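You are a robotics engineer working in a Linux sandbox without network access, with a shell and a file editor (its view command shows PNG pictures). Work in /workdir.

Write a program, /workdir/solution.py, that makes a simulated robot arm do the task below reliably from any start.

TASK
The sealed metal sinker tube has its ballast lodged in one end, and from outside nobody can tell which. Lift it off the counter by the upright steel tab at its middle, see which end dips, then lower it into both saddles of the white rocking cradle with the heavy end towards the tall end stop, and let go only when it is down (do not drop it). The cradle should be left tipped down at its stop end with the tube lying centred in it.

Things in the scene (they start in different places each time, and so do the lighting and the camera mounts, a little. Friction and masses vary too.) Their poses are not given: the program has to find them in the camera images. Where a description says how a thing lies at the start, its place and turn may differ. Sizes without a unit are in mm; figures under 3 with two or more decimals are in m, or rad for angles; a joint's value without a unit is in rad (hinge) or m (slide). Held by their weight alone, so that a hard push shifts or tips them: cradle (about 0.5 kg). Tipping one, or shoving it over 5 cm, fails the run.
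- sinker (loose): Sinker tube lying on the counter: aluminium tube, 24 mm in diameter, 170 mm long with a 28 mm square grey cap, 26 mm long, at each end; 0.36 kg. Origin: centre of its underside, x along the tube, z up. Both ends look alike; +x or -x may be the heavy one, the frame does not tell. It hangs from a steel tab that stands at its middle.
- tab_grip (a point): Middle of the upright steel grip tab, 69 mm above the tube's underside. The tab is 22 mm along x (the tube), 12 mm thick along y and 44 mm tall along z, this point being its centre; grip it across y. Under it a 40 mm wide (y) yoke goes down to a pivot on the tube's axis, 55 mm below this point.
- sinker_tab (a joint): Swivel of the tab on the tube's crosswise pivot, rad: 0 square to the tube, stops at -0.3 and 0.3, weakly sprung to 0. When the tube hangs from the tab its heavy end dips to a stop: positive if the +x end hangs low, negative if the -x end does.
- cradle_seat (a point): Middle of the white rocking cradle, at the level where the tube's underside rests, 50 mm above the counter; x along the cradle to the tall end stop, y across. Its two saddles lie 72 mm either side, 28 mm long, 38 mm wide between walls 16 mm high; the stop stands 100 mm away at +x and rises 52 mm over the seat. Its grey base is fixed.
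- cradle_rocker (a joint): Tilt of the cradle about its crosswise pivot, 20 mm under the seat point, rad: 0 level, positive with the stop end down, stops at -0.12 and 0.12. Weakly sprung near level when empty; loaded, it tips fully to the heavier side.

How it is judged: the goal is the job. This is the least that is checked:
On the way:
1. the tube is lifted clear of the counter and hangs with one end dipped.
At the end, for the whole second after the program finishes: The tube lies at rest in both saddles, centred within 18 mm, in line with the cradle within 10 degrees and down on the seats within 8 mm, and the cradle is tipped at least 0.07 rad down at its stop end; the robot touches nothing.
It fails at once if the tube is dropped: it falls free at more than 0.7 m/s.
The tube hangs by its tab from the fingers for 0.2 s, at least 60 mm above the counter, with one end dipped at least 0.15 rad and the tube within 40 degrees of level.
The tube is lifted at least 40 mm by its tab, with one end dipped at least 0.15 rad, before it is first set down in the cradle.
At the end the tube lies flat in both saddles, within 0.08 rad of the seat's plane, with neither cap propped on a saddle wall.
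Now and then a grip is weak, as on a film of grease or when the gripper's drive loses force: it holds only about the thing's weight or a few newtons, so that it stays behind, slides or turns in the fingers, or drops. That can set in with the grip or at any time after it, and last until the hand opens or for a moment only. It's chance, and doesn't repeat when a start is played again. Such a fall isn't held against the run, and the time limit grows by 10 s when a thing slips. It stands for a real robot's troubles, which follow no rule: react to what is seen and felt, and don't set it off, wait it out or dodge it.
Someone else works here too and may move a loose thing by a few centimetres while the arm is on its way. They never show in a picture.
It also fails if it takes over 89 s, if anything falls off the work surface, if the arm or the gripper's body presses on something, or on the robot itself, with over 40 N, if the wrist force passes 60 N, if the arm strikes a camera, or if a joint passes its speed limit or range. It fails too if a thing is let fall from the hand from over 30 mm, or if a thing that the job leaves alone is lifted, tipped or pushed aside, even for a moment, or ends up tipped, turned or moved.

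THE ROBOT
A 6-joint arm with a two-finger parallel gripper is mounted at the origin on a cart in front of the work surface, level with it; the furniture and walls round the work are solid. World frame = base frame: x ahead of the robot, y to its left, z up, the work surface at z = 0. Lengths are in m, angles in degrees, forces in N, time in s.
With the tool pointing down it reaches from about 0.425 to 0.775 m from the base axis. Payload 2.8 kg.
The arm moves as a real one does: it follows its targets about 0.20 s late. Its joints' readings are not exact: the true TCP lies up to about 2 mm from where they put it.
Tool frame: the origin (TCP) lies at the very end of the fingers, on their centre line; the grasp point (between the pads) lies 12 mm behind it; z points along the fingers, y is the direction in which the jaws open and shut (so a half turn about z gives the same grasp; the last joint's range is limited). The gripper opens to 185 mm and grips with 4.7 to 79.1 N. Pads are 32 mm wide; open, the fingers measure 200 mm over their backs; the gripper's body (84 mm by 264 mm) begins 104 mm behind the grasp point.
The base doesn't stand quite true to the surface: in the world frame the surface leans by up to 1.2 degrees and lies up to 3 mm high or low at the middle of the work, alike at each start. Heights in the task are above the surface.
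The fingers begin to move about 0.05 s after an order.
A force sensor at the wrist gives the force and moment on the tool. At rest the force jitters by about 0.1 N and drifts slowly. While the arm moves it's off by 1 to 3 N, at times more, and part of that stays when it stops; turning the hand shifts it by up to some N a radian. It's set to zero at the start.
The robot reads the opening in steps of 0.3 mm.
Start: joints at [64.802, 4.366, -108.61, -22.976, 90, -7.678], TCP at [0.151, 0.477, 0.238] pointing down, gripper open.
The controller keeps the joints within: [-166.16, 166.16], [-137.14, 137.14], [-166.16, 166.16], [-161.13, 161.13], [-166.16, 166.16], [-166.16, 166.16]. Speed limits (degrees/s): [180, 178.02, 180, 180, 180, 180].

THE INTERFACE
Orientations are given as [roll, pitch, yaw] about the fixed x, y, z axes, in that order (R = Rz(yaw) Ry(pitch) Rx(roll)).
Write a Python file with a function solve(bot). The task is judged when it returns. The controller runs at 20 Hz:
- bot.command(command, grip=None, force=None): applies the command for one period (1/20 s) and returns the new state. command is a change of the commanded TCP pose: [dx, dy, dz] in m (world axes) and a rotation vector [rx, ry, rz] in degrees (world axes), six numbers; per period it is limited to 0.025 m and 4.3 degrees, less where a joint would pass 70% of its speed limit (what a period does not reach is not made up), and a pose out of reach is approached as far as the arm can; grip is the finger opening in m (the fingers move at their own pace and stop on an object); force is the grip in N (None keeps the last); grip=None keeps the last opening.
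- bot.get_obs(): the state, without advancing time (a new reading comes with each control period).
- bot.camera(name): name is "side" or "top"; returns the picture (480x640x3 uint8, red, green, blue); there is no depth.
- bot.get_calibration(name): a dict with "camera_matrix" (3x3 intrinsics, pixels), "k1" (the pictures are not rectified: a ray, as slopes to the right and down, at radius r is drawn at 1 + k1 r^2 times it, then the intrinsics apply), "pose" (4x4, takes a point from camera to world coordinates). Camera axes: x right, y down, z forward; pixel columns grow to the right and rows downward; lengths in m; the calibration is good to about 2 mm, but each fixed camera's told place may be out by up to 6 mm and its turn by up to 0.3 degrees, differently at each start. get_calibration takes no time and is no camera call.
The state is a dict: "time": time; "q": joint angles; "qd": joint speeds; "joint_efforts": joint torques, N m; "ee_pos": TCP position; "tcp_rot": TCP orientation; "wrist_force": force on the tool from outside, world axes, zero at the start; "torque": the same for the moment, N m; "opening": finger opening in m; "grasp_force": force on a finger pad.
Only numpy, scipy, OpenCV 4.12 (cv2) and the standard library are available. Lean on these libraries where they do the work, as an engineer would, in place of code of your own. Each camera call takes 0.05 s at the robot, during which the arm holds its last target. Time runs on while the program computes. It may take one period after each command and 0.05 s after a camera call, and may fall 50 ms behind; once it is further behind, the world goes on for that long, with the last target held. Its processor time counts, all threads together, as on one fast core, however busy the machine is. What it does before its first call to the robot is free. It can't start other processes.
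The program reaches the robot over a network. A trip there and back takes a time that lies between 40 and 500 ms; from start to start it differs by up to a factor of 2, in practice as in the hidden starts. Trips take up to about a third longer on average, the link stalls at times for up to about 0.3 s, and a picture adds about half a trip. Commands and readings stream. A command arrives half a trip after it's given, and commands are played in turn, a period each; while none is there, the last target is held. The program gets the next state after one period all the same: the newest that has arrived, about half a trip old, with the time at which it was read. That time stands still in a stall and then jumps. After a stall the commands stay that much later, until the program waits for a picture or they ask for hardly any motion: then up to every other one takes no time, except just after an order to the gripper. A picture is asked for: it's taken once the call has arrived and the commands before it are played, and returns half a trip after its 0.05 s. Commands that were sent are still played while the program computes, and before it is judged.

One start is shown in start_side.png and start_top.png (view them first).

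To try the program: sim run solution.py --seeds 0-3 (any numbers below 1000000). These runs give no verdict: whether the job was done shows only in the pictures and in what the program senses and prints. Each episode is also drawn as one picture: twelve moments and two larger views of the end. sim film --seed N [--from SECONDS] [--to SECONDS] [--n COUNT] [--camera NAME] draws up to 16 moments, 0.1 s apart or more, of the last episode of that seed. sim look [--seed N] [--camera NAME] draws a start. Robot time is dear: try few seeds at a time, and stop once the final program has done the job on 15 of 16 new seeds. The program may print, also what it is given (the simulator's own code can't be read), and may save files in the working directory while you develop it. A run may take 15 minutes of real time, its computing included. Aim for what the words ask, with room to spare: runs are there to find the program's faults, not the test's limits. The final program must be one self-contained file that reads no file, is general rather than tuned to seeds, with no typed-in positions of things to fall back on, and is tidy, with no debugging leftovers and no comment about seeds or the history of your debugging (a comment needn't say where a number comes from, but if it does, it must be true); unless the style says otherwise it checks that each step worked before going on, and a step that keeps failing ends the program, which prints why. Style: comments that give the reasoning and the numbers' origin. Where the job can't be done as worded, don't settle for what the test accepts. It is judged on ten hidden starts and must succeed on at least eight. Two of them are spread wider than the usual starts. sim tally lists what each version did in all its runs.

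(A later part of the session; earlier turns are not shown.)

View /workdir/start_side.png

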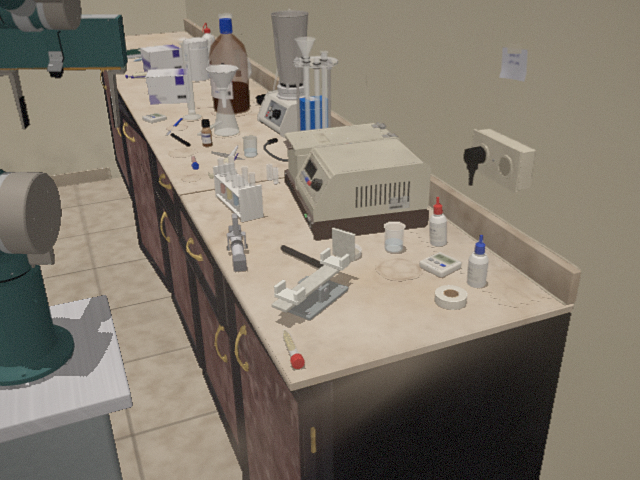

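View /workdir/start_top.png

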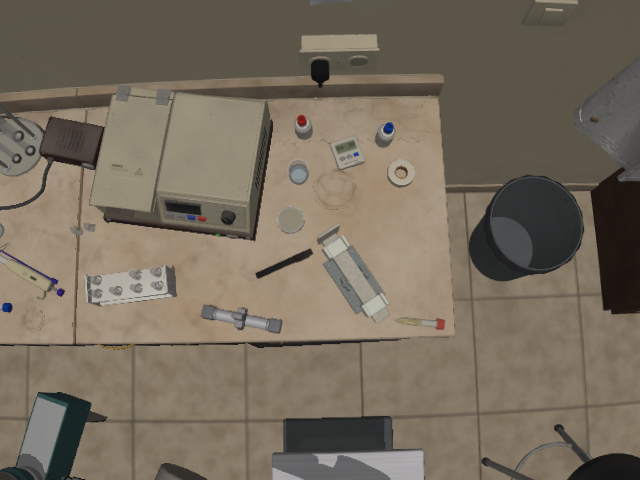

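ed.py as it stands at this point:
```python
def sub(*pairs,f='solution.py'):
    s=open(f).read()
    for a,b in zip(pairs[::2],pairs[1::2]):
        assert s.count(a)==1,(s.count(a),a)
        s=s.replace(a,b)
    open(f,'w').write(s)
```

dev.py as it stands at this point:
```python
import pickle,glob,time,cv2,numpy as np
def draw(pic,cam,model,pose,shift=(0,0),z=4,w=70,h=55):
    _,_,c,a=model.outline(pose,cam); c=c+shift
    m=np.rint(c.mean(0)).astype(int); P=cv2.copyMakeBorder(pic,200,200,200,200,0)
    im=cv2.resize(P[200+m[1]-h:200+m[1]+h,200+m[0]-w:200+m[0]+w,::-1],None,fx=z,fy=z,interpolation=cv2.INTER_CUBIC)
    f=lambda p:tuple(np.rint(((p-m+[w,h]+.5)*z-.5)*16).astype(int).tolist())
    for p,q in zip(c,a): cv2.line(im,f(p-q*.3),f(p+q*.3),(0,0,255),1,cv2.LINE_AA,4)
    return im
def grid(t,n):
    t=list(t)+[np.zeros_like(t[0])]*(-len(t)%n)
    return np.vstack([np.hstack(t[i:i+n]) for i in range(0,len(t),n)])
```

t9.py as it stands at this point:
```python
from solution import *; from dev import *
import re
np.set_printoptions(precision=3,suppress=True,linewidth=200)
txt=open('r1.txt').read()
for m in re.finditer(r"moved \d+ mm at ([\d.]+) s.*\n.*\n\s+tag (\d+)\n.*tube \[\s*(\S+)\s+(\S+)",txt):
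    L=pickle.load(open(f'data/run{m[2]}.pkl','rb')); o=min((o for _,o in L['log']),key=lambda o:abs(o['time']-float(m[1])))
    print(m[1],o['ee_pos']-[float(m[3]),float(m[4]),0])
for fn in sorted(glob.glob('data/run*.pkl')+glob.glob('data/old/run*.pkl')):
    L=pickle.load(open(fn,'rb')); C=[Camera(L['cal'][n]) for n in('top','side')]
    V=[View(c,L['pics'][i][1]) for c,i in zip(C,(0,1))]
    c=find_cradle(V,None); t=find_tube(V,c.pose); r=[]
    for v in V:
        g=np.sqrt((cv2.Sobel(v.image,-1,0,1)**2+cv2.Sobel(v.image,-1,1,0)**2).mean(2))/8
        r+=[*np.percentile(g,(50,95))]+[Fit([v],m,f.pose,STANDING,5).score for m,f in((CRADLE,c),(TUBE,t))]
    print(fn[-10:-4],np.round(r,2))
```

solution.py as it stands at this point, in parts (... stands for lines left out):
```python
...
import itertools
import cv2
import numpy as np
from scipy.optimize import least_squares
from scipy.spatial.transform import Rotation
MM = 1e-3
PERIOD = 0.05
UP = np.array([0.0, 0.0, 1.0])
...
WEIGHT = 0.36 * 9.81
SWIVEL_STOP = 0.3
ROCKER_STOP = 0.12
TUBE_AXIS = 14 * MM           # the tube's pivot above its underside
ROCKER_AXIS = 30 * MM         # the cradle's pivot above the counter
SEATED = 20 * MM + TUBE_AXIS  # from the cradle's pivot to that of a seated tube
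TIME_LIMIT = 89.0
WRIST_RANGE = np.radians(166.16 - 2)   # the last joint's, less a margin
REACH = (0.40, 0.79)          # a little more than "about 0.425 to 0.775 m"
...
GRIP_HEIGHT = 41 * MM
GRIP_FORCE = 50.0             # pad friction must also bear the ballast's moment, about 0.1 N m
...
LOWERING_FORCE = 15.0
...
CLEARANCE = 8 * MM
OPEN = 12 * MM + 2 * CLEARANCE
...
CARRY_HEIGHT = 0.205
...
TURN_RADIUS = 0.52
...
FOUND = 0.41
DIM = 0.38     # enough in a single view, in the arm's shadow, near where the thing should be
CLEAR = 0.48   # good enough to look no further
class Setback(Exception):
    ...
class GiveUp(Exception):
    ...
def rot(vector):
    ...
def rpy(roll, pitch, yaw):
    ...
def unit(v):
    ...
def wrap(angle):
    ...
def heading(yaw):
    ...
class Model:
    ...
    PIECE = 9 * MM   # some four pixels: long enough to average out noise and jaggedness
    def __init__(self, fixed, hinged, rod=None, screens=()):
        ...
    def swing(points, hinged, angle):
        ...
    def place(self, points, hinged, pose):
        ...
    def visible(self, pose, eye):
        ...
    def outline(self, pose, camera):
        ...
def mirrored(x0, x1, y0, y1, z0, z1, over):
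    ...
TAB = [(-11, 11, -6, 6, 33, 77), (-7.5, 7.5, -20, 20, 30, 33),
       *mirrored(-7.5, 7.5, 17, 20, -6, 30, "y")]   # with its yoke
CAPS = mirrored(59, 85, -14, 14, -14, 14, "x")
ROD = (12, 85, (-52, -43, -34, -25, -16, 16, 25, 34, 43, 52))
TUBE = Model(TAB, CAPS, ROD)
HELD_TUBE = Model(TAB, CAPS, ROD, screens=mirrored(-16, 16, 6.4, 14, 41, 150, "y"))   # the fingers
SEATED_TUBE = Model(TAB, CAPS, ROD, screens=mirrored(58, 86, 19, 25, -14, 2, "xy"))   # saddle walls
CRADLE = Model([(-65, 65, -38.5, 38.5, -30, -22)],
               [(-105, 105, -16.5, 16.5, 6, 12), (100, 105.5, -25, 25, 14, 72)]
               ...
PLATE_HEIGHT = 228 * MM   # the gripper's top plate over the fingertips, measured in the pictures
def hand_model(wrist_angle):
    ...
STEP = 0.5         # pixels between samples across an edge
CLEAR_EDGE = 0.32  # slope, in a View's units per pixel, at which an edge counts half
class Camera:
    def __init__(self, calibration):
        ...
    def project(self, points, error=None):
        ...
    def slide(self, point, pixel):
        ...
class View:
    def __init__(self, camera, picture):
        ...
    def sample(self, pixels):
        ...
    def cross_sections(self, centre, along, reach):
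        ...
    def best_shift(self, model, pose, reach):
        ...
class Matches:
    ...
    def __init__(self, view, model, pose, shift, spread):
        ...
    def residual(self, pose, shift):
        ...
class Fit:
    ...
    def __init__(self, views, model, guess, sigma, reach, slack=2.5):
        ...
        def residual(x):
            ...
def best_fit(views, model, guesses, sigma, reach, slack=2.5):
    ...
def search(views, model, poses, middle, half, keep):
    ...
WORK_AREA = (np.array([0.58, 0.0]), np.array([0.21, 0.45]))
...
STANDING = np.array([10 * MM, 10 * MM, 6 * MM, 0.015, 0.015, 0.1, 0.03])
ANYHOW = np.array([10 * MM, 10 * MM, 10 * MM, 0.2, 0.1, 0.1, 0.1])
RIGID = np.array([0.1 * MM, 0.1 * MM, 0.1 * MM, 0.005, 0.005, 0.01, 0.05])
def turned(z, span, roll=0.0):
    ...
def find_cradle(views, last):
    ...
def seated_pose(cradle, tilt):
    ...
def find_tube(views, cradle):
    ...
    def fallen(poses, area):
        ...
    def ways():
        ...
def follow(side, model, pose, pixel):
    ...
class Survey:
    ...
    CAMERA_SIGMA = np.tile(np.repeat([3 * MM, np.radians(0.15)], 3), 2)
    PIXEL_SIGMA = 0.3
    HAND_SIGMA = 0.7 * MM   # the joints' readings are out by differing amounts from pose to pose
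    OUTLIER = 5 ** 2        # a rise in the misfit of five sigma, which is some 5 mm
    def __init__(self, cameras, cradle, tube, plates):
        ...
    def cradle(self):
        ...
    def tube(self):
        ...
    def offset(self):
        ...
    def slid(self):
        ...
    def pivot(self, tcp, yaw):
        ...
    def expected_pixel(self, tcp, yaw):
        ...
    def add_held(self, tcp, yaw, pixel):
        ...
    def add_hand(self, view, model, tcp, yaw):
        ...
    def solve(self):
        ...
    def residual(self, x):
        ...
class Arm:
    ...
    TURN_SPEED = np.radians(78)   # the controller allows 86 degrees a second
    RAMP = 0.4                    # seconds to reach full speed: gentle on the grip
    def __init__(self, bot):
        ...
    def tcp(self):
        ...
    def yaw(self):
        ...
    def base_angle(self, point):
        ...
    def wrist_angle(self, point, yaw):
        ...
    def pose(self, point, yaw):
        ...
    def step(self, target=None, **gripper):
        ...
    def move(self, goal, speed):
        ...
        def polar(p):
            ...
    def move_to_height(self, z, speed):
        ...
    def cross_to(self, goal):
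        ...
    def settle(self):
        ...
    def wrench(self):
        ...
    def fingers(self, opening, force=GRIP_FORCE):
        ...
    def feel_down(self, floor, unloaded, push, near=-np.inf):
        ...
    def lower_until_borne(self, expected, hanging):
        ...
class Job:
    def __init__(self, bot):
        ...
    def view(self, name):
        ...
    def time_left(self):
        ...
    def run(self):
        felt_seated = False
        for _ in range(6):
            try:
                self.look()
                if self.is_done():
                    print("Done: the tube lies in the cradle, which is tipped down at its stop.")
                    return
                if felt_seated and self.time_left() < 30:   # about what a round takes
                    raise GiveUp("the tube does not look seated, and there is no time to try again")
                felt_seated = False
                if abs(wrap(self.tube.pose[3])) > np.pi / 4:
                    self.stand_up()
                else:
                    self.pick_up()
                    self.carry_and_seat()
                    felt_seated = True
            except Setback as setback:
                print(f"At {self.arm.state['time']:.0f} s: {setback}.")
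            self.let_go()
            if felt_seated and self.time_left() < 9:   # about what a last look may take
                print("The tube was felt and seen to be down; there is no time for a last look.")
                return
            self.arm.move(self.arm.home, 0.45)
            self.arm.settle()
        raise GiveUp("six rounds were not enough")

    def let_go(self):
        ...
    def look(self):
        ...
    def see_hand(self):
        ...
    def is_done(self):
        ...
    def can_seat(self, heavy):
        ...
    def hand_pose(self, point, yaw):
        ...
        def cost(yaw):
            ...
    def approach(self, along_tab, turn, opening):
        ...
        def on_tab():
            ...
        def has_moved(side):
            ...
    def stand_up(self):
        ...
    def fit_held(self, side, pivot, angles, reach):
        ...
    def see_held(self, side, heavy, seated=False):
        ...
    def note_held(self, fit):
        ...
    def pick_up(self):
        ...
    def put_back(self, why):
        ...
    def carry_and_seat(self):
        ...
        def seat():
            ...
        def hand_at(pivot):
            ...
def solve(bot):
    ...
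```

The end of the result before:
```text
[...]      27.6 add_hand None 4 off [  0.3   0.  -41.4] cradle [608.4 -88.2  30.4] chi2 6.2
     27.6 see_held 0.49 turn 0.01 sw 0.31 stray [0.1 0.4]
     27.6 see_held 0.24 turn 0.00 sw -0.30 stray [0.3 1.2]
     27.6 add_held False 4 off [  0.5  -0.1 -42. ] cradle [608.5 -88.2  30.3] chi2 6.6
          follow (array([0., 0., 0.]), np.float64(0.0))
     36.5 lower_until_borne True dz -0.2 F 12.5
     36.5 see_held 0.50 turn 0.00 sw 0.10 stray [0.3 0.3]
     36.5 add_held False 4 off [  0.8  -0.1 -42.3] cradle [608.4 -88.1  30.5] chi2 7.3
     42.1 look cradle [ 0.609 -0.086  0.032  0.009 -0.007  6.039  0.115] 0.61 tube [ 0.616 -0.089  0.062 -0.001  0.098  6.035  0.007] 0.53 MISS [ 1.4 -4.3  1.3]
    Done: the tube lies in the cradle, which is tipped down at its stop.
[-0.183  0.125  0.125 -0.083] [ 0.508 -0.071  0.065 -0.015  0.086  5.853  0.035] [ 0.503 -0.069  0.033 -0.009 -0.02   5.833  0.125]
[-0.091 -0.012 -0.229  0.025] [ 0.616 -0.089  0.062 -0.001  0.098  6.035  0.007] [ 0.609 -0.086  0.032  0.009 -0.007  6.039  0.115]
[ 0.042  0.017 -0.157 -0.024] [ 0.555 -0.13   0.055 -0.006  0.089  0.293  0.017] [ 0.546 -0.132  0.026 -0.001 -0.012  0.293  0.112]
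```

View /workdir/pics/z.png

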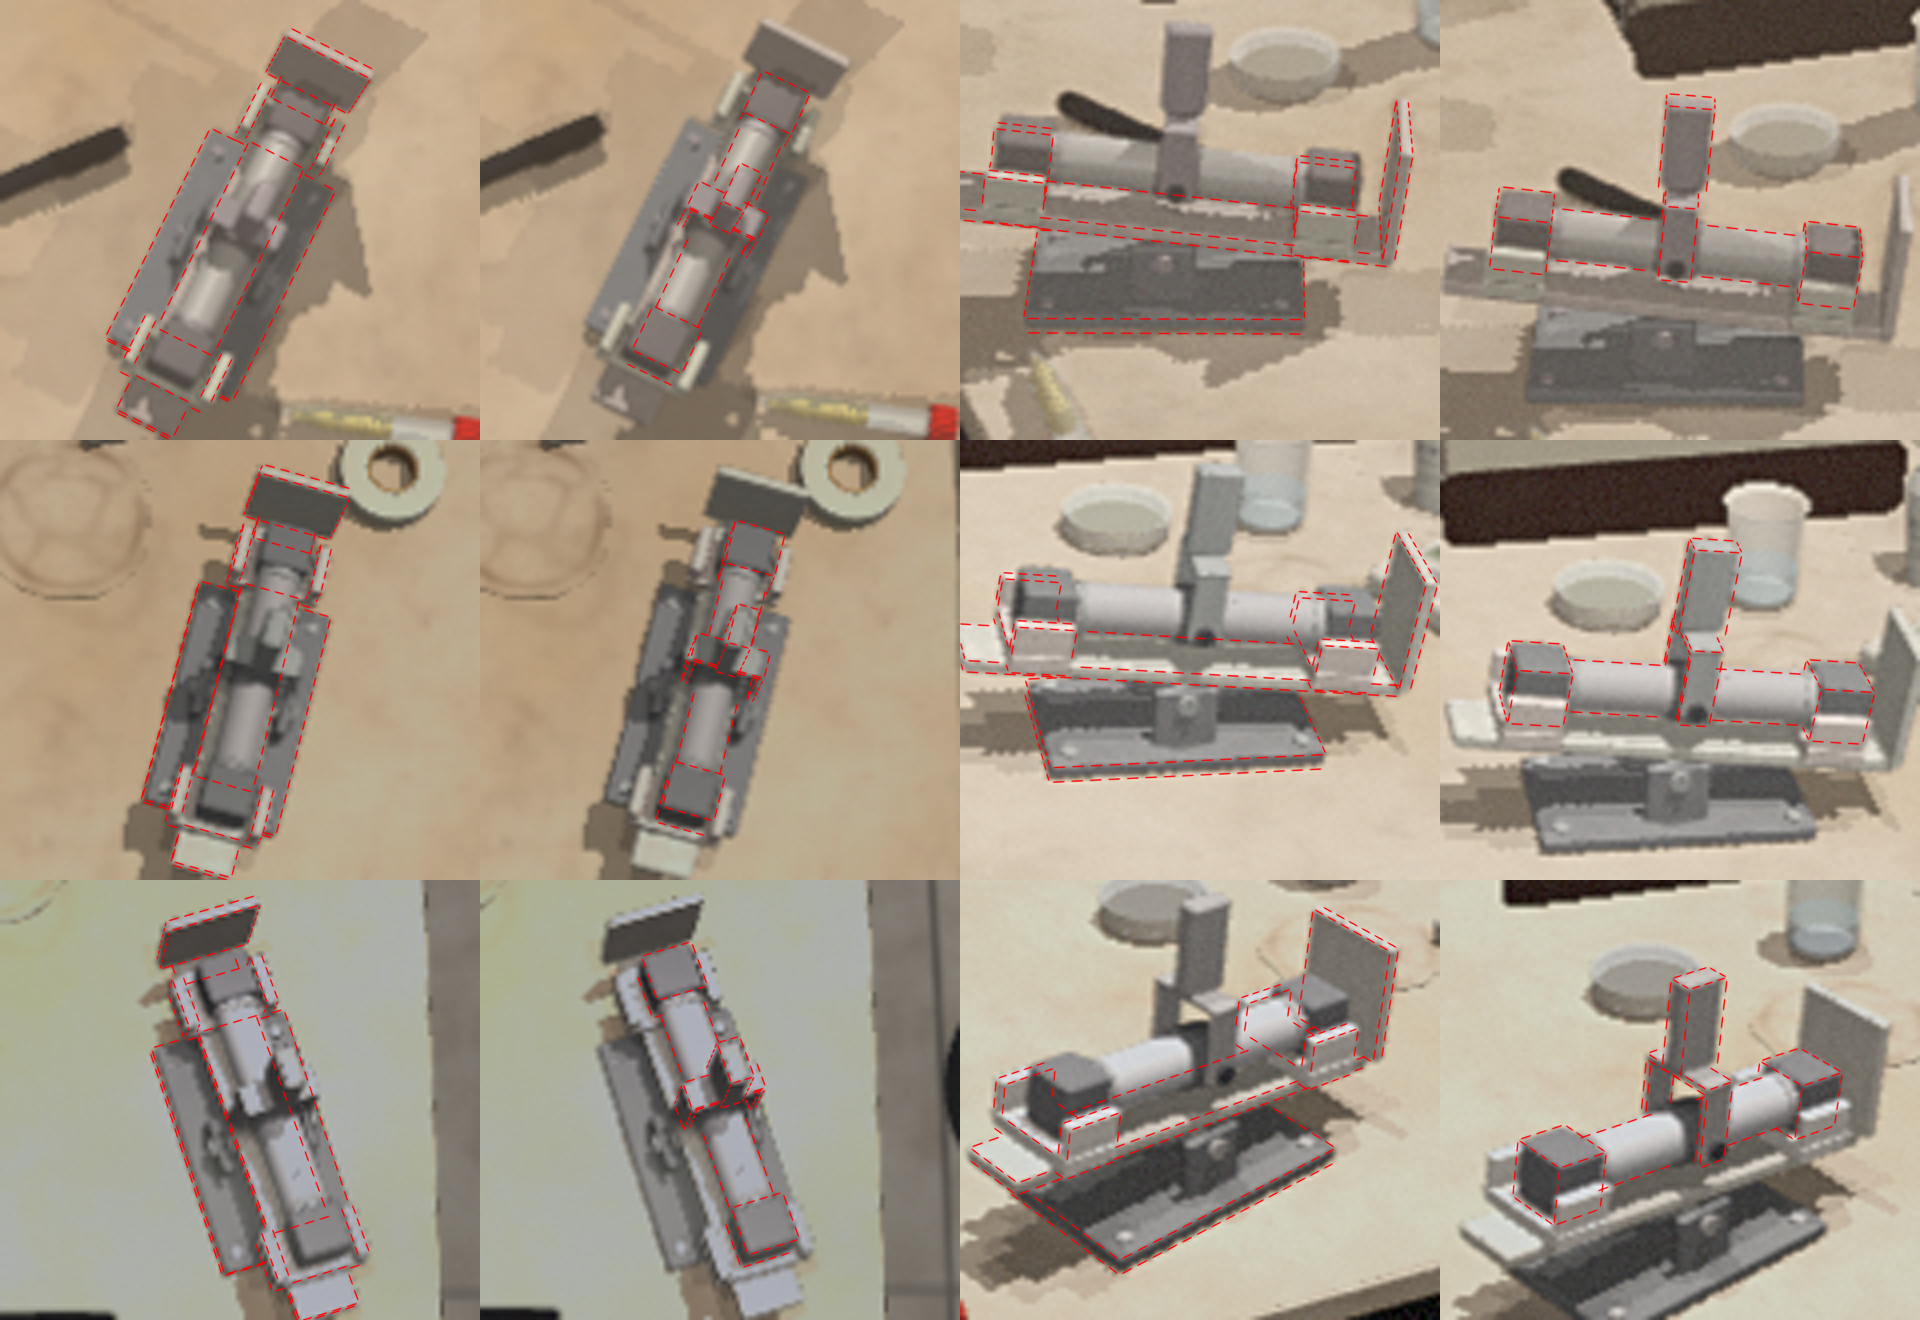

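```bash
cd /workdir; sed -n '1,/^class Model/p;/^def mirrored/,/^class Camera/p;/^# The part of the counter/,/^class Arm/p' solution.py; awk 'length>104' solution.py; python3 -m pyflakes solution.py 2>&1 | head -3
```

```text
"""Put the sinker tube into the rocking cradle, heavy end towards the stop.

Both things are found by fitting the edges of their 3-D shapes to the pictures. The cameras' told
poses can be a centimetre out at the counter while a cap has only 5 mm of play in a saddle, so the
held tube serves as a calibration target that ties both cameras to the hand (see Survey).

The program works in rounds: stand aside, look, and do what the scene calls for. Whatever goes wrong
in a round (a slip, a drop, a bad landing) ends it, and the next starts from what is then seen.

Units are metres and radians. A thing's pose is [x, y, z, roll, pitch, yaw, hinge angle].
"""
import itertools

import cv2
import numpy as np
from scipy.optimize import least_squares
from scipy.spatial.transform import Rotation

MM = 1e-3
PERIOD = 0.05
UP = np.array([0.0, 0.0, 1.0])

# From the task.
WEIGHT = 0.36 * 9.81
SWIVEL_STOP = 0.3
ROCKER_STOP = 0.12
TUBE_AXIS = 14 * MM           # the tube's pivot above its underside
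ROCKER_AXIS = 30 * MM         # the cradle's pivot above the counter
SEATED = 20 * MM + TUBE_AXIS  # from the cradle's pivot to that of a seated tube
TIME_LIMIT = 89.0
WRIST_RANGE = np.radians(166.16 - 2)   # the last joint's, less a margin
REACH = (0.40, 0.79)          # a little more than "about 0.425 to 0.775 m"

# The tab runs from 33 to 77 mm above the tube's pivot. Fingertips at 41 mm hold most of it and
# still miss the yoke if the height is several millimetres out.
GRIP_HEIGHT = 41 * MM
GRIP_FORCE = 50.0             # pad friction must also bear the ballast's moment, about 0.1 N m
# For setting down. In trials even 4.7 N held the tube; at this force a tube that arrives early
# slides up between the pads instead of taking the arm's whole push.
LOWERING_FORCE = 15.0
# With 8 mm to spare on each side of the 12 mm tab, the fingers are 43 mm over their backs: hardly
# wider than the yoke, so they fit wherever the tube does, even against the instrument's wall.
CLEARANCE = 8 * MM
OPEN = 12 * MM + 2 * CLEARANCE
# The dipped cap hangs 80 mm under the fingertips, so at this height it is 125 mm up: over the
# cradle's stop (102 mm) and the rack and bottles (up to 110 mm, triangulated from the pictures).
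CARRY_HEIGHT = 0.205
# Only the instrument at the back is taller. A tube turned at this radius sweeps short of it, and is
# still well inside the counter's front edge.
TURN_RADIUS = 0.52

# A fit's score is the share of the model's edges found in the pictures. In trial pictures a true fit
# scored over 0.5 (0.45 if partly hidden) and the best false one under 0.4.
FOUND = 0.41
DIM = 0.38     # enough in a single view, in the arm's shadow, near where the thing should be
CLEAR = 0.48   # good enough to look no further


class Setback(Exception):
    """A step did not work; the hand is empty and another round may put it right."""


class GiveUp(Exception):
    """The job cannot be done from here."""


def rot(vector):
    return cv2.Rodrigues(np.asarray(vector, float))[0]


def rpy(roll, pitch, yaw):
    return rot([0, 0, yaw]) @ rot([0, pitch, 0]) @ rot([roll, 0, 0])


def unit(v):
    return v / np.linalg.norm(v, axis=-1, keepdims=True)


def wrap(angle):
    return (angle + np.pi) % (2 * np.pi) - np.pi


def heading(yaw):
    return np.array([np.cos(yaw), np.sin(yaw), 0.0])


# ---------------------------------------------------------------------------------------- shapes

class Model:
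def mirrored(x0, x1, y0, y1, z0, z1, over):
    xs = [(x0, x1)] + [(-x1, -x0)] * ("x" in over)
    ys = [(y0, y1)] + [(-y1, -y0)] * ("y" in over)
    return [(*x, *y, z0, z1) for x in xs for y in ys]


# Each model's origin is its pivot. Sizes are the task's; those it leaves out (the yoke's plates, the
# cradle's base and beam, the thickness of saddles and stop) were fitted to pictures of 16 starts.
TAB = [(-11, 11, -6, 6, 33, 77), (-7.5, 7.5, -20, 20, 30, 33),
       *mirrored(-7.5, 7.5, 17, 20, -6, 30, "y")]   # with its yoke
CAPS = mirrored(59, 85, -14, 14, -14, 14, "x")
ROD = (12, 85, (-52, -43, -34, -25, -16, 16, 25, 34, 43, 52))
TUBE = Model(TAB, CAPS, ROD)
HELD_TUBE = Model(TAB, CAPS, ROD, screens=mirrored(-16, 16, 6.4, 14, 41, 150, "y"))   # the fingers
SEATED_TUBE = Model(TAB, CAPS, ROD, screens=mirrored(58, 86, 19, 25, -14, 2, "xy"))   # saddle walls
CRADLE = Model([(-65, 65, -38.5, 38.5, -30, -22)],
               [(-105, 105, -16.5, 16.5, 6, 12), (100, 105.5, -25, 25, 14, 72)]
               + mirrored(58, 86, -25, 25, 12, 20, "x") + mirrored(58, 86, 19, 25, 20, 36, "xy"))
PLATE_HEIGHT = 228 * MM   # the gripper's top plate over the fingertips, measured in the pictures


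def hand_model(wrist_angle):
    """The gripper's body and its light top plate (sizes fitted likewise), about the plate's centre.

    A row of boxes towards the robot's base stands for the wrist and forearm, which hide part of it.
    """
    row = np.outer(np.arange(0, 240, 30), [-np.cos(wrist_angle), np.sin(wrist_angle)])
    return Model([(-24, 24, -132.5, 132.5, -97, -0.5), (-23.5, 23.5, -127, 127, -0.5, 0)], [],
                 screens=[(x - 42, x + 42, y - 42, y + 42, 20, 130) for x, y in row])


# ---------------------------------------------------------------------------------------- vision

STEP = 0.5         # pixels between samples across an edge
CLEAR_EDGE = 0.32  # slope, in a View's units per pixel, at which an edge counts half


class Camera:
# The part of the counter that the arm reaches, as middle and half size.
WORK_AREA = (np.array([0.58, 0.0]), np.array([0.21, 0.45]))
# How far a guess may be out: for a thing standing on the counter (which leans by up to 0.02 rad),
# for a tube that has fallen, and for what moves with the hand (there the view's shift does the rest).
STANDING = np.array([10 * MM, 10 * MM, 6 * MM, 0.015, 0.015, 0.1, 0.03])
ANYHOW = np.array([10 * MM, 10 * MM, 10 * MM, 0.2, 0.1, 0.1, 0.1])
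RIGID = np.array([0.1 * MM, 0.1 * MM, 0.1 * MM, 0.005, 0.005, 0.01, 0.05])


def turned(z, span, roll=0.0):
    """Poses at every 6 degrees of yaw: the ends of either thing are then within two cells."""
    return [np.array([0, 0, z, roll, 0, yaw, 0]) for yaw in np.radians(np.arange(0, span, 6))]


def find_cradle(views, last):
    """Look where the cradle was last seen, if it has been, and else all over the counter."""
    known = [np.r_[last.pose[:6], tilt] for tilt in (-ROCKER_STOP, 0, ROCKER_STOP)] if last else []
    if known:
        fit = best_fit(views, CRADLE, known, STANDING, 8)
        if fit.score > CLEAR:
            return fit
    guesses = search(views, CRADLE, turned(ROCKER_AXIS, 360), *WORK_AREA, keep=2)
    # Only the stop tells the ends apart, which is too fine for the search.
    guesses += [g + [0, 0, 0, 0, 0, np.pi, 0] for g in guesses]
    return best_fit(views, CRADLE, guesses + known, STANDING, 8)


def seated_pose(cradle, tilt):
    """Pose of a tube centred in the cradle when that is tipped by tilt."""
    centre = cradle[:3] + rpy(*cradle[3:6]) @ rot([0, tilt, 0]) @ (SEATED * UP)
    return np.r_[centre, cradle[3], cradle[4] + tilt, cradle[5], 0]


def find_tube(views, cradle):
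    """Try the likeliest ways for the tube to lie first, and stop at a clear fit."""
    def fallen(poses, area):
        # It may see-saw on its pivot bolt (by about 0.12 rad) or lie on a wall: try it tilted too.
        tilts = [[0, 0, 0, r, p, 0, 0] for r in (-0.25, 0, 0.25) for p in (-0.12, 0, 0.12)]
        guesses = [g + t for g in search(views, TUBE, poses, *area, keep=2) for t in tilts]
        return Fit(views, TUBE, best_fit(views, TUBE, guesses, ANYHOW, 8).pose, ANYHOW, 2)

    def ways():
        if abs(cradle[6]) > ROCKER_STOP / 2:   # only a load tips the cradle
            seated = seated_pose(cradle, cradle[6])
            yield Fit(views, SEATED_TUBE, seated, STANDING, 8)
            for roll, span in ((0, 180), (np.pi / 2, 360)):
                yield fallen(turned(seated[2] + 8 * MM, span, roll), (cradle[:2], (0.08, 0.08)))
        guesses = search(views, TUBE, turned(TUBE_AXIS, 180), *WORK_AREA, keep=3)
        yield best_fit(views, TUBE, guesses, STANDING, 8)
        yield fallen(turned(23 * MM, 360, np.pi / 2), WORK_AREA)   # on its side, on the yoke
        yield fallen(turned(30 * MM, 180), WORK_AREA)              # upright, but on something

    fits = []
    for fit in ways():
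        fits.append(fit)
        if fit.score > CLEAR:
            break
    return max(fits, key=lambda f: f.score)


def follow(side, model, pose, pixel):
    """Find a standing thing again in the side view alone, as the arm hides it from above.

    pixel is where that view last showed it. A thing that has been moved is still on the counter,
    so one view gives the displacement, and the calibration error drops out of the difference.
    Returns the displacement, the yaw and the new pixel.
    """
    camera = side.camera
    before = np.r_[camera.slide(pose[:3], pixel), pose[3:]]
    sigma = STANDING * [1, 1, 0.01, 0.1, 0.1, 1, 1]
    fit = Fit([side], model, before, sigma, 2, slack=0.01)
    if fit.score < CLEAR or np.linalg.norm(fit.pixels[0] - pixel) > 1.2:
        poses = [before + [0, 0, 0, 0, 0, turn, 0] for turn in np.radians(np.arange(-48, 49, 6))]
        guesses = search([side], model, poses, before[:2], (0.09, 0.09), keep=3)
        elsewhere = best_fit([side], model, guesses, sigma, 5, slack=0.01)
        if elsewhere.score > fit.score + 0.04:   # a near tie is no reason to think it has gone
            fit = elsewhere
    if fit.score < DIM:
        return None
    # Within the scatter of a fit in one view, the earlier estimate from both is the better one.
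    if np.linalg.norm(fit.pixels[0] - pixel) <= 1.2 and abs(wrap(fit.pose[5] - pose[5])) < 0.03:
        return np.zeros(3), pose[5], pixel
    return camera.slide(pose[:3], fit.pixels[0]) - before[:3], fit.pose[5], fit.pixels[0]


class Survey:
    """One least-squares estimate of the camera errors, the cradle and the tube's place in the hand.

    Sightings of the gripper's body, whose place the arm reports, tie each camera to the hand; so do
    those of the held tube, which the jaws centre. The two cameras together then fix the cradle and
    the lying tube. Unknowns: 6 errors per camera, the cradle's pivot, the lying tube's pivot, and
    for each sighting of the held tube its pivot's offset from the fingertips: along, across and up.
    """
    # Standard deviations: half of the 6 mm and 0.3 degrees that the task allows, and a fit's scatter.
    CAMERA_SIGMA = np.tile(np.repeat([3 * MM, np.radians(0.15)], 3), 2)
    PIXEL_SIGMA = 0.3
    HAND_SIGMA = 0.7 * MM   # the joints' readings are out by differing amounts from pose to pose
    OUTLIER = 5 ** 2        # a rise in the misfit of five sigma, which is some 5 mm

    def __init__(self, cameras, cradle, tube, plates):
        """plates are the sightings of the gripper's body so far; they hold from round to round."""
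        self.cameras, self.lying_pixels = cameras, np.array([cradle.pixels, tube.pixels])
        self.x = np.r_[np.zeros(12), cradle.pose[:3], tube.pose[:3]]
        self.moved = np.zeros(3)   # how far the tube was moved between being seen and being gripped
        self.plates, self.sightings = plates, []
        self.solve()

    @property
    def cradle(self):
        return self.x[12:15]

    @property
    def tube(self):
        return self.x[15:18]

    @property
    def offset(self):
        return self.x[-3:] if self.sightings else -GRIP_HEIGHT * UP

    @property
    def slid(self):
        """How much lower the tube hangs in the fingers than when it was gripped."""
        heights = self.x[18:].reshape(-1, 3)[:, 2]
        return heights[0] - heights[-1]

    def pivot(self, tcp, yaw):
        return tcp + rpy(0, 0, yaw) @ self.offset

    def expected_pixel(self, tcp, yaw):
        return self.cameras[1].project(self.pivot(tcp, yaw), self.x[6:12])

    def add_held(self, tcp, yaw, pixel):
        """Take in a side view of the held tube, and tell whether it has slipped since the last.

        The first is the one before the tube leaves the counter.
        """
        before, sighting = self.misfit, (tcp, rpy(0, 0, yaw), pixel)
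        self.x = np.r_[self.x, self.offset]
        self.sightings.append((*sighting, False))
        self.solve()
        slipped = len(self.sightings) > 1 and self.misfit - before > self.OUTLIER
        if slipped:
            self.sightings[-1] = (*sighting, True)
            self.solve()
        return slipped

    def add_hand(self, view, model, tcp, yaw):
        """Take in a view of the gripper's body, unless it is not found or contradicts the rest."""
        plate = tcp + PLATE_HEIGHT * UP
        fit = Fit([view], model, np.r_[plate, 0, 0, yaw, 0], RIGID, 8, slack=20)
        if fit.score > FOUND:
            before = self.misfit
            self.plates.append((self.cameras.index(view.camera), plate, fit.pixels[0]))
            self.solve()
            if self.misfit - before > self.OUTLIER:
                self.plates.pop()
                self.solve()

    def solve(self):
        result = least_squares(self.residual, self.x, x_scale=MM, method="lm")
        self.x, self.misfit = result.x, 2 * result.cost

    def residual(self, x):
        errors, lying, offsets = x[:12].reshape(2, 6), x[12:18].reshape(2, 3), x[18:].reshape(-1, 3)
        out = [x[:12] / self.CAMERA_SIGMA]
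        for i, camera in enumerate(self.cameras):
            miss = camera.project(lying, errors[i]) - self.lying_pixels[:, i]
            out.append(miss.ravel() / self.PIXEL_SIGMA)
        for i, plate, pixel in self.plates:
            # The hand's own error adds about half a pixel.
            miss = self.cameras[i].project(plate, errors[i]) - pixel
            out.append(miss / np.hypot(self.PIXEL_SIGMA, 0.5))
        for k, (tcp, frame, pixel, slipped) in enumerate(self.sightings):
            pivot = tcp + frame @ offsets[k]
            out.append((self.cameras[1].project(pivot, errors[1]) - pixel) / self.PIXEL_SIGMA)
            out.append([offsets[k, 1] / self.HAND_SIGMA])
            if k == 0:
                # Closing the jaws pushes the tube across, but hardly along or up.
                pushed = (pivot - lying[1] - self.moved) @ frame
                sigma = np.array([1, 10, 0.5]) * MM + 0.02 * np.linalg.norm(self.moved)
                out.append(pushed / sigma)
            else:
                out.append((offsets[k] - offsets[k - 1]) / (20 * MM if slipped else self.HAND_SIGMA))
        return np.concatenate(out)


# ------------------------------------------------------------------------------------------- arm

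class Arm:
solution.py:17:1: 'scipy.spatial.transform.Rotation' imported but unused
```

```bash
cd /workdir; python3 - <<'E'
from ed import sub
sub('from scipy.spatial.transform import Rotation\n','',
'''so the
held tube serves as a calibration target that ties both cameras to the hand (see Survey).''','''so the
gripper and the held tube serve as calibration targets that tie both cameras to the hand (Survey).''',
'''so they fit wherever the tube does, even against the instrument's wall.''','''which matters when the tube lies close to the instrument's wall.''',
'''# For setting down. In trials even 4.7 N held the tube; at this force a tube that arrives early
# slides up between the pads instead of taking the arm's whole push.''','''# For setting down: in trials even 4.7 N held the tube, and a light grip lets a tube that arrives
# early slide up between the pads instead of taking the arm's whole push.''',
'''A step did not work; the hand is empty and another round may put it right.''','''A step did not work; the hand may open, and another round may put it right.''',
'''scored over 0.5 (0.45 if partly hidden) and the best false one under 0.4.''','''scored about 0.5 or more (0.45 if partly hidden) and a fit in the wrong place under 0.4.''',
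'''the ends of either thing are then within two cells."""''','''the ends of either thing are then at most 6 mm out."""''',
'''        slipped = len(self.sightings) > 1 and self.misfit''','''        slipped = self.misfit''',
'''                out.append(pushed / sigma)
            else:''','''                out.append(pushed / (20 * MM if slipped else sigma))
            else:''',
'''self.time_left() < 9:   # about what a last look may take''','''self.time_left() < 12:   # the most that a last look may take''')
sub("the most that a last look may take","what a last look may take")
E
python3 - <<'E'
from solution import *; from dev import *
for fn in glob.glob('data/run*.pkl'):
    L=pickle.load(open(fn,'rb')); C=[Camera(L['cal'][n]) for n in('top','side')]
    if fn[8:14] not in('293736',): continue
    V=[View(c,L['pics'][2+k][1]) for k,c in enumerate(C)]
    print(best_fit(V,TUBE,search(V,TUBE,turned(TUBE_AXIS,180),*WORK_AREA,keep=3),STANDING,8).score, find_tube(V,find_cradle(V,None).pose).score)
E
python3 -m pyflakes solution.py; sim run solution.py --seeds 100-115 | tee final.txt
```

```text
0.39080146749691236 0.5668912521397784
seed 100: ran (37.64 s, 1.78 s of it while the program computed)
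  peaks (forces smoothed over 0.04 s; joint_speed as a share of its limit): {'wrist_N': 9.66, 'joint_speed': 0.4}
  printed:
    Done: the tube lies in the cradle, which is tipped down at its stop.
seed 101: ran (60.57 s, 2.37 s of it while the program computed)
  peaks (forces smoothed over 0.04 s; joint_speed as a share of its limit): {'wrist_N': 11.74, 'joint_speed': 0.43}
  printed:
    At 22 s: the last joint cannot turn the tube round in this grip; it has been set down for a new grip.
    Done: the tube lies in the cradle, which is tipped down at its stop.
seed 102: ran (41.4 s, 1.39 s of it while the program computed)
  peaks (forces smoothed over 0.04 s; joint_speed as a share of its limit): {'wrist_N': 14.33, 'joint_speed': 0.32}; upsets: ['sinker was moved 26 mm at 4.1 s']
  printed:
    Done: the tube lies in the cradle, which is tipped down at its stop.
seed 103: ran (40.03 s, 1.52 s of it while the program computed)
  peaks (forces smoothed over 0.04 s; joint_speed as a share of its limit): {'wrist_N': 11.39, 'joint_speed': 0.4}; upsets: ['sinker was moved 18 mm at 4.0 s']
  printed:
    Done: the tube lies in the cradle, which is tipped down at its stop.
seed 104: ran (42.06 s, 4.03 s of it while the program computed)
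  peaks (forces smoothed over 0.04 s; joint_speed as a share of its limit): {'wrist_N': 7.22, 'joint_speed': 0.42}
  printed:
    Done: the tube lies in the cradle, which is tipped down at its stop.
seed 105: ran (41.81 s, 1.51 s of it while the program computed)
  peaks (forces smoothed over 0.04 s; joint_speed as a share of its limit): {'wrist_N': 11.12, 'joint_speed': 0.42}; upsets: ['sinker was moved 29 mm at 3.9 s']
  printed:
    Done: the tube lies in the cradle, which is tipped down at its stop.
seed 106: ran (37.9 s, 1.34 s of it while the program computed)
  peaks (forces smoothed over 0.04 s; joint_speed as a share of its limit): {'wrist_N': 9.98, 'joint_speed': 0.42}
  printed:
    Done: the tube lies in the cradle, which is tipped down at its stop.
seed 107: ran (39.75 s, 1.73 s of it while the program computed)
  peaks (forces smoothed over 0.04 s; joint_speed as a share of its limit): {'wrist_N': 8.83, 'joint_speed': 0.43}
  printed:
    Done: the tube lies in the cradle, which is tipped down at its stop.
seed 108: ran (37.93 s, 1.63 s of it while the program computed)
  peaks (forces smoothed over 0.04 s; joint_speed as a share of its limit): {'wrist_N': 8.93, 'joint_speed': 0.27}; upsets: ['sinker was moved 27 mm at 3.9 s']
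  printed:
    Done: the tube lies in the cradle, which is tipped down at its stop.
seed 109: ran (38.73 s, 1.41 s of it while the program computed)
  peaks (forces smoothed over 0.04 s; joint_speed as a share of its limit): {'wrist_N': 7.72, 'joint_speed': 0.34}
  printed:
    Done: the tube lies in the cradle, which is tipped down at its stop.
seed 110: ran (41.18 s, 1.32 s of it while the program computed)
  peaks (forces smoothed over 0.04 s; joint_speed as a share of its limit): {'wrist_N': 8.71, 'joint_speed': 0.41}
  printed:
    Done: the tube lies in the cradle, which is tipped down at its stop.
seed 111: ran (68.88 s, 3.52 s of it while the program computed)
  peaks (forces smoothed over 0.04 s; joint_speed as a share of its limit): {'wrist_N': 9.47, 'joint_speed': 0.42}
  printed:
    At 25 s: the last joint cannot turn the tube round in this grip; it has been set down for a new grip.
    Done: the tube lies in the cradle, which is tipped down at its stop.
seed 112: ran (69.78 s, 2.41 s of it while the program computed)
  peaks (forces smoothed over 0.04 s; joint_speed as a share of its limit): {'wrist_N': 11.06, 'joint_speed': 0.42}
  printed:
    At 26 s: the last joint cannot turn the tube round in this grip; it has been set down for a new grip.
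    Done: the tube lies in the cradle, which is tipped down at its stop.
seed 113: ran (36.07 s, 1.33 s of it while the program computed)
  peaks (forces smoothed over 0.04 s; joint_speed as a share of its limit): {'wrist_N': 7.52, 'joint_speed': 0.23}
  printed:
    Done: the tube lies in the cradle, which is tipped down at its stop.
seed 114: ran (42.09 s, 1.9 s of it while the program computed)
  peaks (forces smoothed over 0.04 s; joint_speed as a share of its limit): {'wrist_N': 10.08, 'joint_speed': 0.43}
  printed:
    Done: the tube lies in the cradle, which is tipped down at its stop.
seed 115: ran (42.41 s, 1.48 s of it while the program computed)
  peaks (forces smoothed over 0.04 s; joint_speed as a share of its limit): {'wrist_N': 9.67, 'joint_speed': 0.42}
  printed:
    Done: the tube lies in the cradle, which is tipped down at its stop.
seed 100 drawn, picture: /workdir/pics/film_100_100.png
seed 101 drawn, picture: /workdir/pics/film_100_101.png
seed 102 drawn, picture: /workdir/pics/film_100_102.png
seed 103 drawn, picture: /workdir/pics/film_100_103.png
seed 104 drawn, picture: /workdir/pics/film_100_104.png
seed 105 drawn, picture: /workdir/pics/film_100_105.png
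seed 106 drawn, picture: /workdir/pics/film_100_106.png
seed 107 drawn, picture: /workdir/pics/film_100_107.png
seed 108 drawn, picture: /workdir/pics/film_100_108.png
seed 109 drawn, picture: /workdir/pics/film_100_109.png
seed 110 drawn, picture: /workdir/pics/film_100_110.png
seed 111 drawn, picture: /workdir/pics/film_100_111.png
seed 112 drawn, picture: /workdir/pics/film_100_112.png
seed 113 drawn, picture: /workdir/pics/film_100_113.png
seed 114 drawn, picture: /workdir/pics/film_100_114.png
seed 115 drawn, picture: /workdir/pics/film_100_115.png
16 run
```

```bash
cd /workdir; python3 - <<'E'
from dev import *
T=[]
for s in range(100,116):
    im=cv2.imread(f'pics/film_100_{s}.png')
    T.append(np.hstack([cv2.resize(im[835:1005,270:430],None,fx=1.8,fy=1.8,interpolation=cv2.INTER_CUBIC),cv2.resize(im[860:1002,860:1050],(409,306),interpolation=cv2.INTER_CUBIC)]))
cv2.imwrite('pics/z.png',grid(T,3))
E
sim tally solution.py
```

View /workdir/pics/z.png

View /workdir/pics/film_100_112.png

```text
versions 1-4: 34 runs
version 5, dbg.py: 8 runs, on seeds 0,4-9,11; peak wrist force 17 N, highest fall 0 mm, largest shift of a thing to be left alone 0 mm
version 6, dbg.py: 12 runs, on seeds 12-23; peak wrist force 64 N, highest fall 0 mm, largest shift of a thing to be left alone 0 mm
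version 7, dbg.py: 2 runs, on seeds 18,20; peak wrist force 36 N, highest fall 0 mm, largest shift of a thing to be left alone 0 mm
version 8, dbgk.py: 2 runs, on seeds 4,7; peak wrist force 16 N, highest fall 0 mm, largest shift of a thing to be left alone 0 mm
version 9, dbg.py: 1 runs, on seeds 18; peak wrist force 15 N, highest fall 0 mm, largest shift of a thing to be left alone 0 mm
version 10, dbgk.py: 3 runs, on seeds 5,7,11; peak wrist force 12 N, highest fall 2 mm, largest shift of a thing to be left alone 0 mm
version 11, dbgw.py: 4 runs, on seeds 1-4; peak wrist force 11 N, highest fall 0 mm, largest shift of a thing to be left alone 0 mm
version 12, dbgw.py: 6 runs, on seeds 1-6; peak wrist force 13 N, highest fall 100 mm, largest shift of a thing to be left alone 0 mm
version 13, dbgm.py: 4 runs, on seeds 3-4,6,11; peak wrist force 18 N, highest fall 1 mm, largest shift of a thing to be left alone 0 mm
version 14, dbgm.py: 2 runs, on seeds 3,8; peak wrist force 13 N, highest fall 0 mm, largest shift of a thing to be left alone 0 mm
version 15, dbg.py: 6 runs, on seeds 24-29; peak wrist force 13 N, highest fall 0 mm, largest shift of a thing to be left alone 0 mm
version 16, solution.py as it stands: 16 runs, on seeds 100-115; peak wrist force 14 N, highest fall 0 mm, largest shift of a thing to be left alone 0 mm
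```

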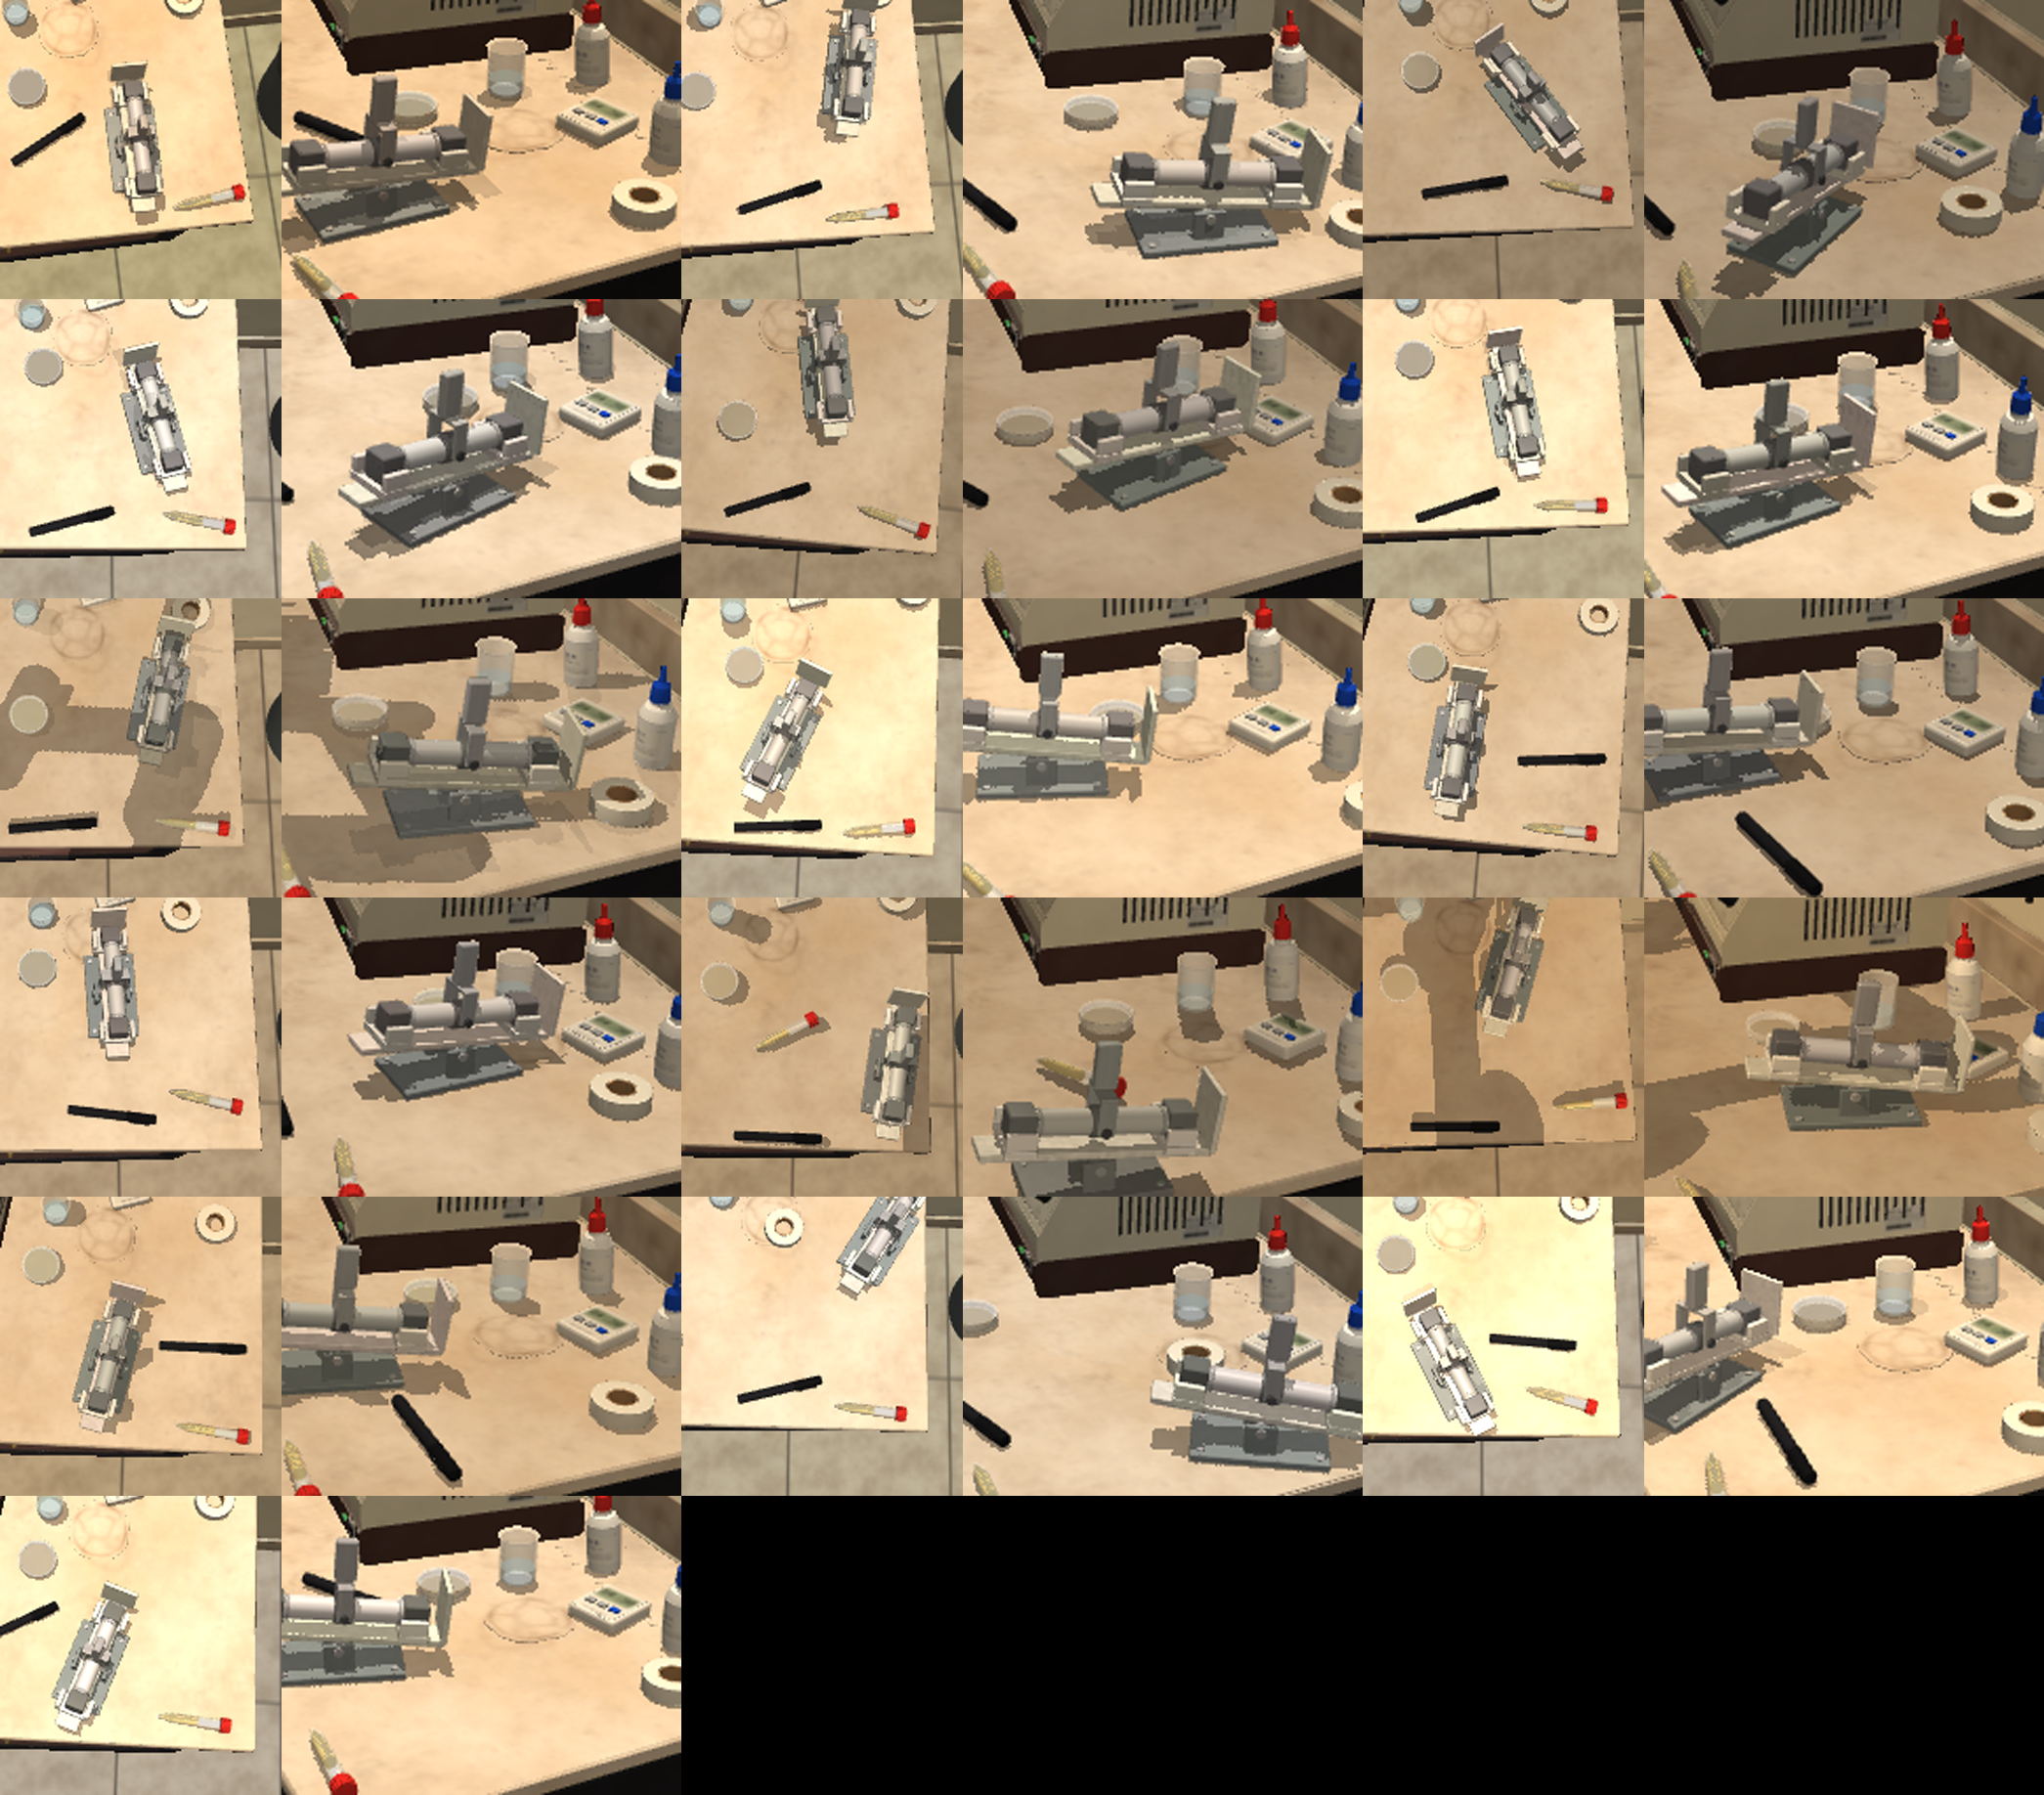

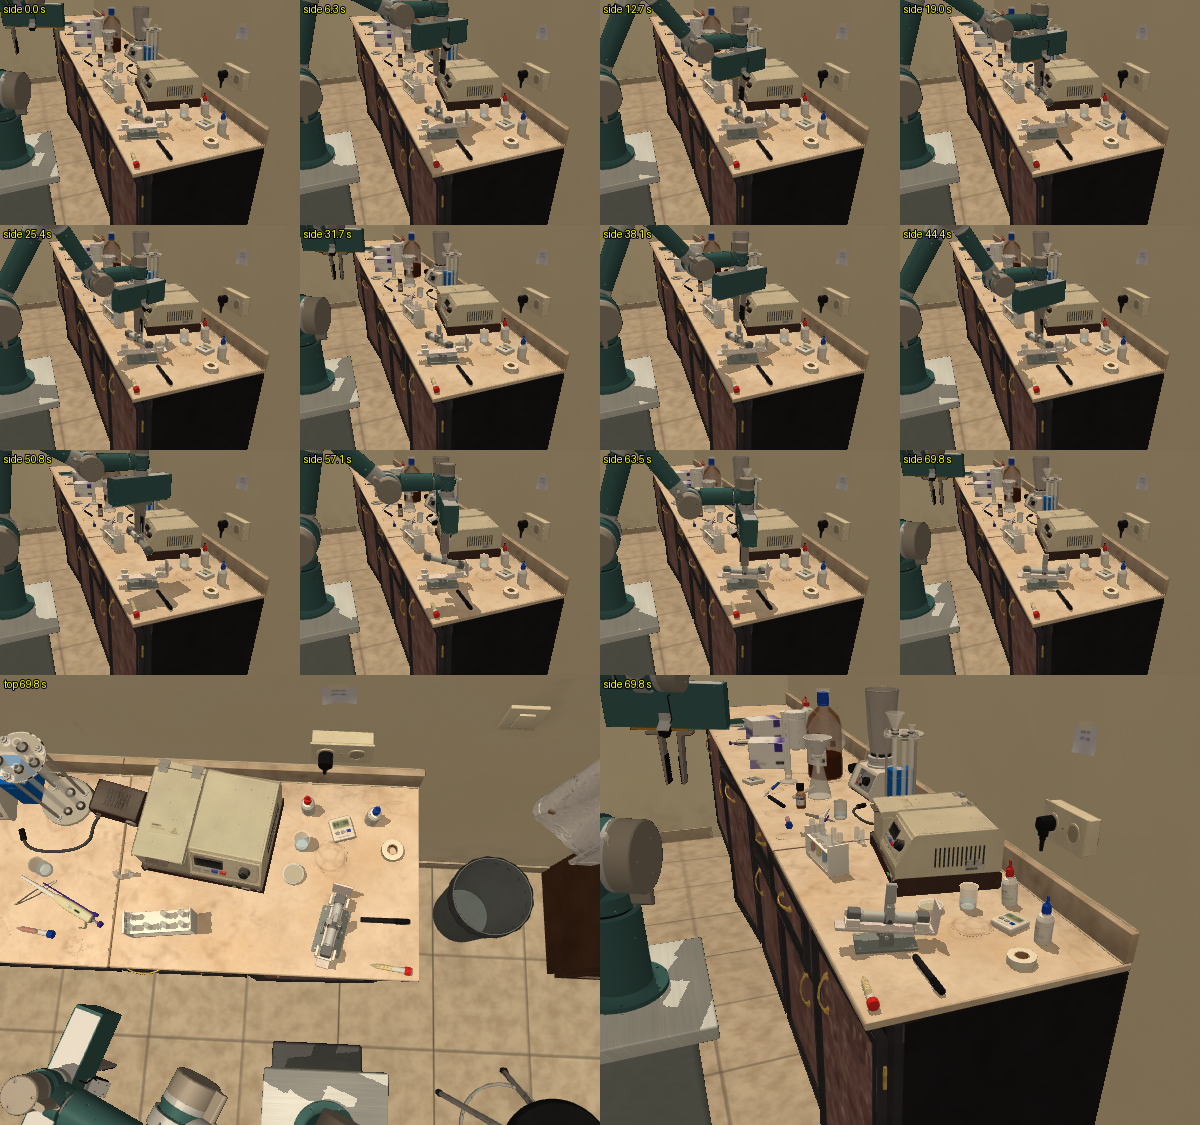

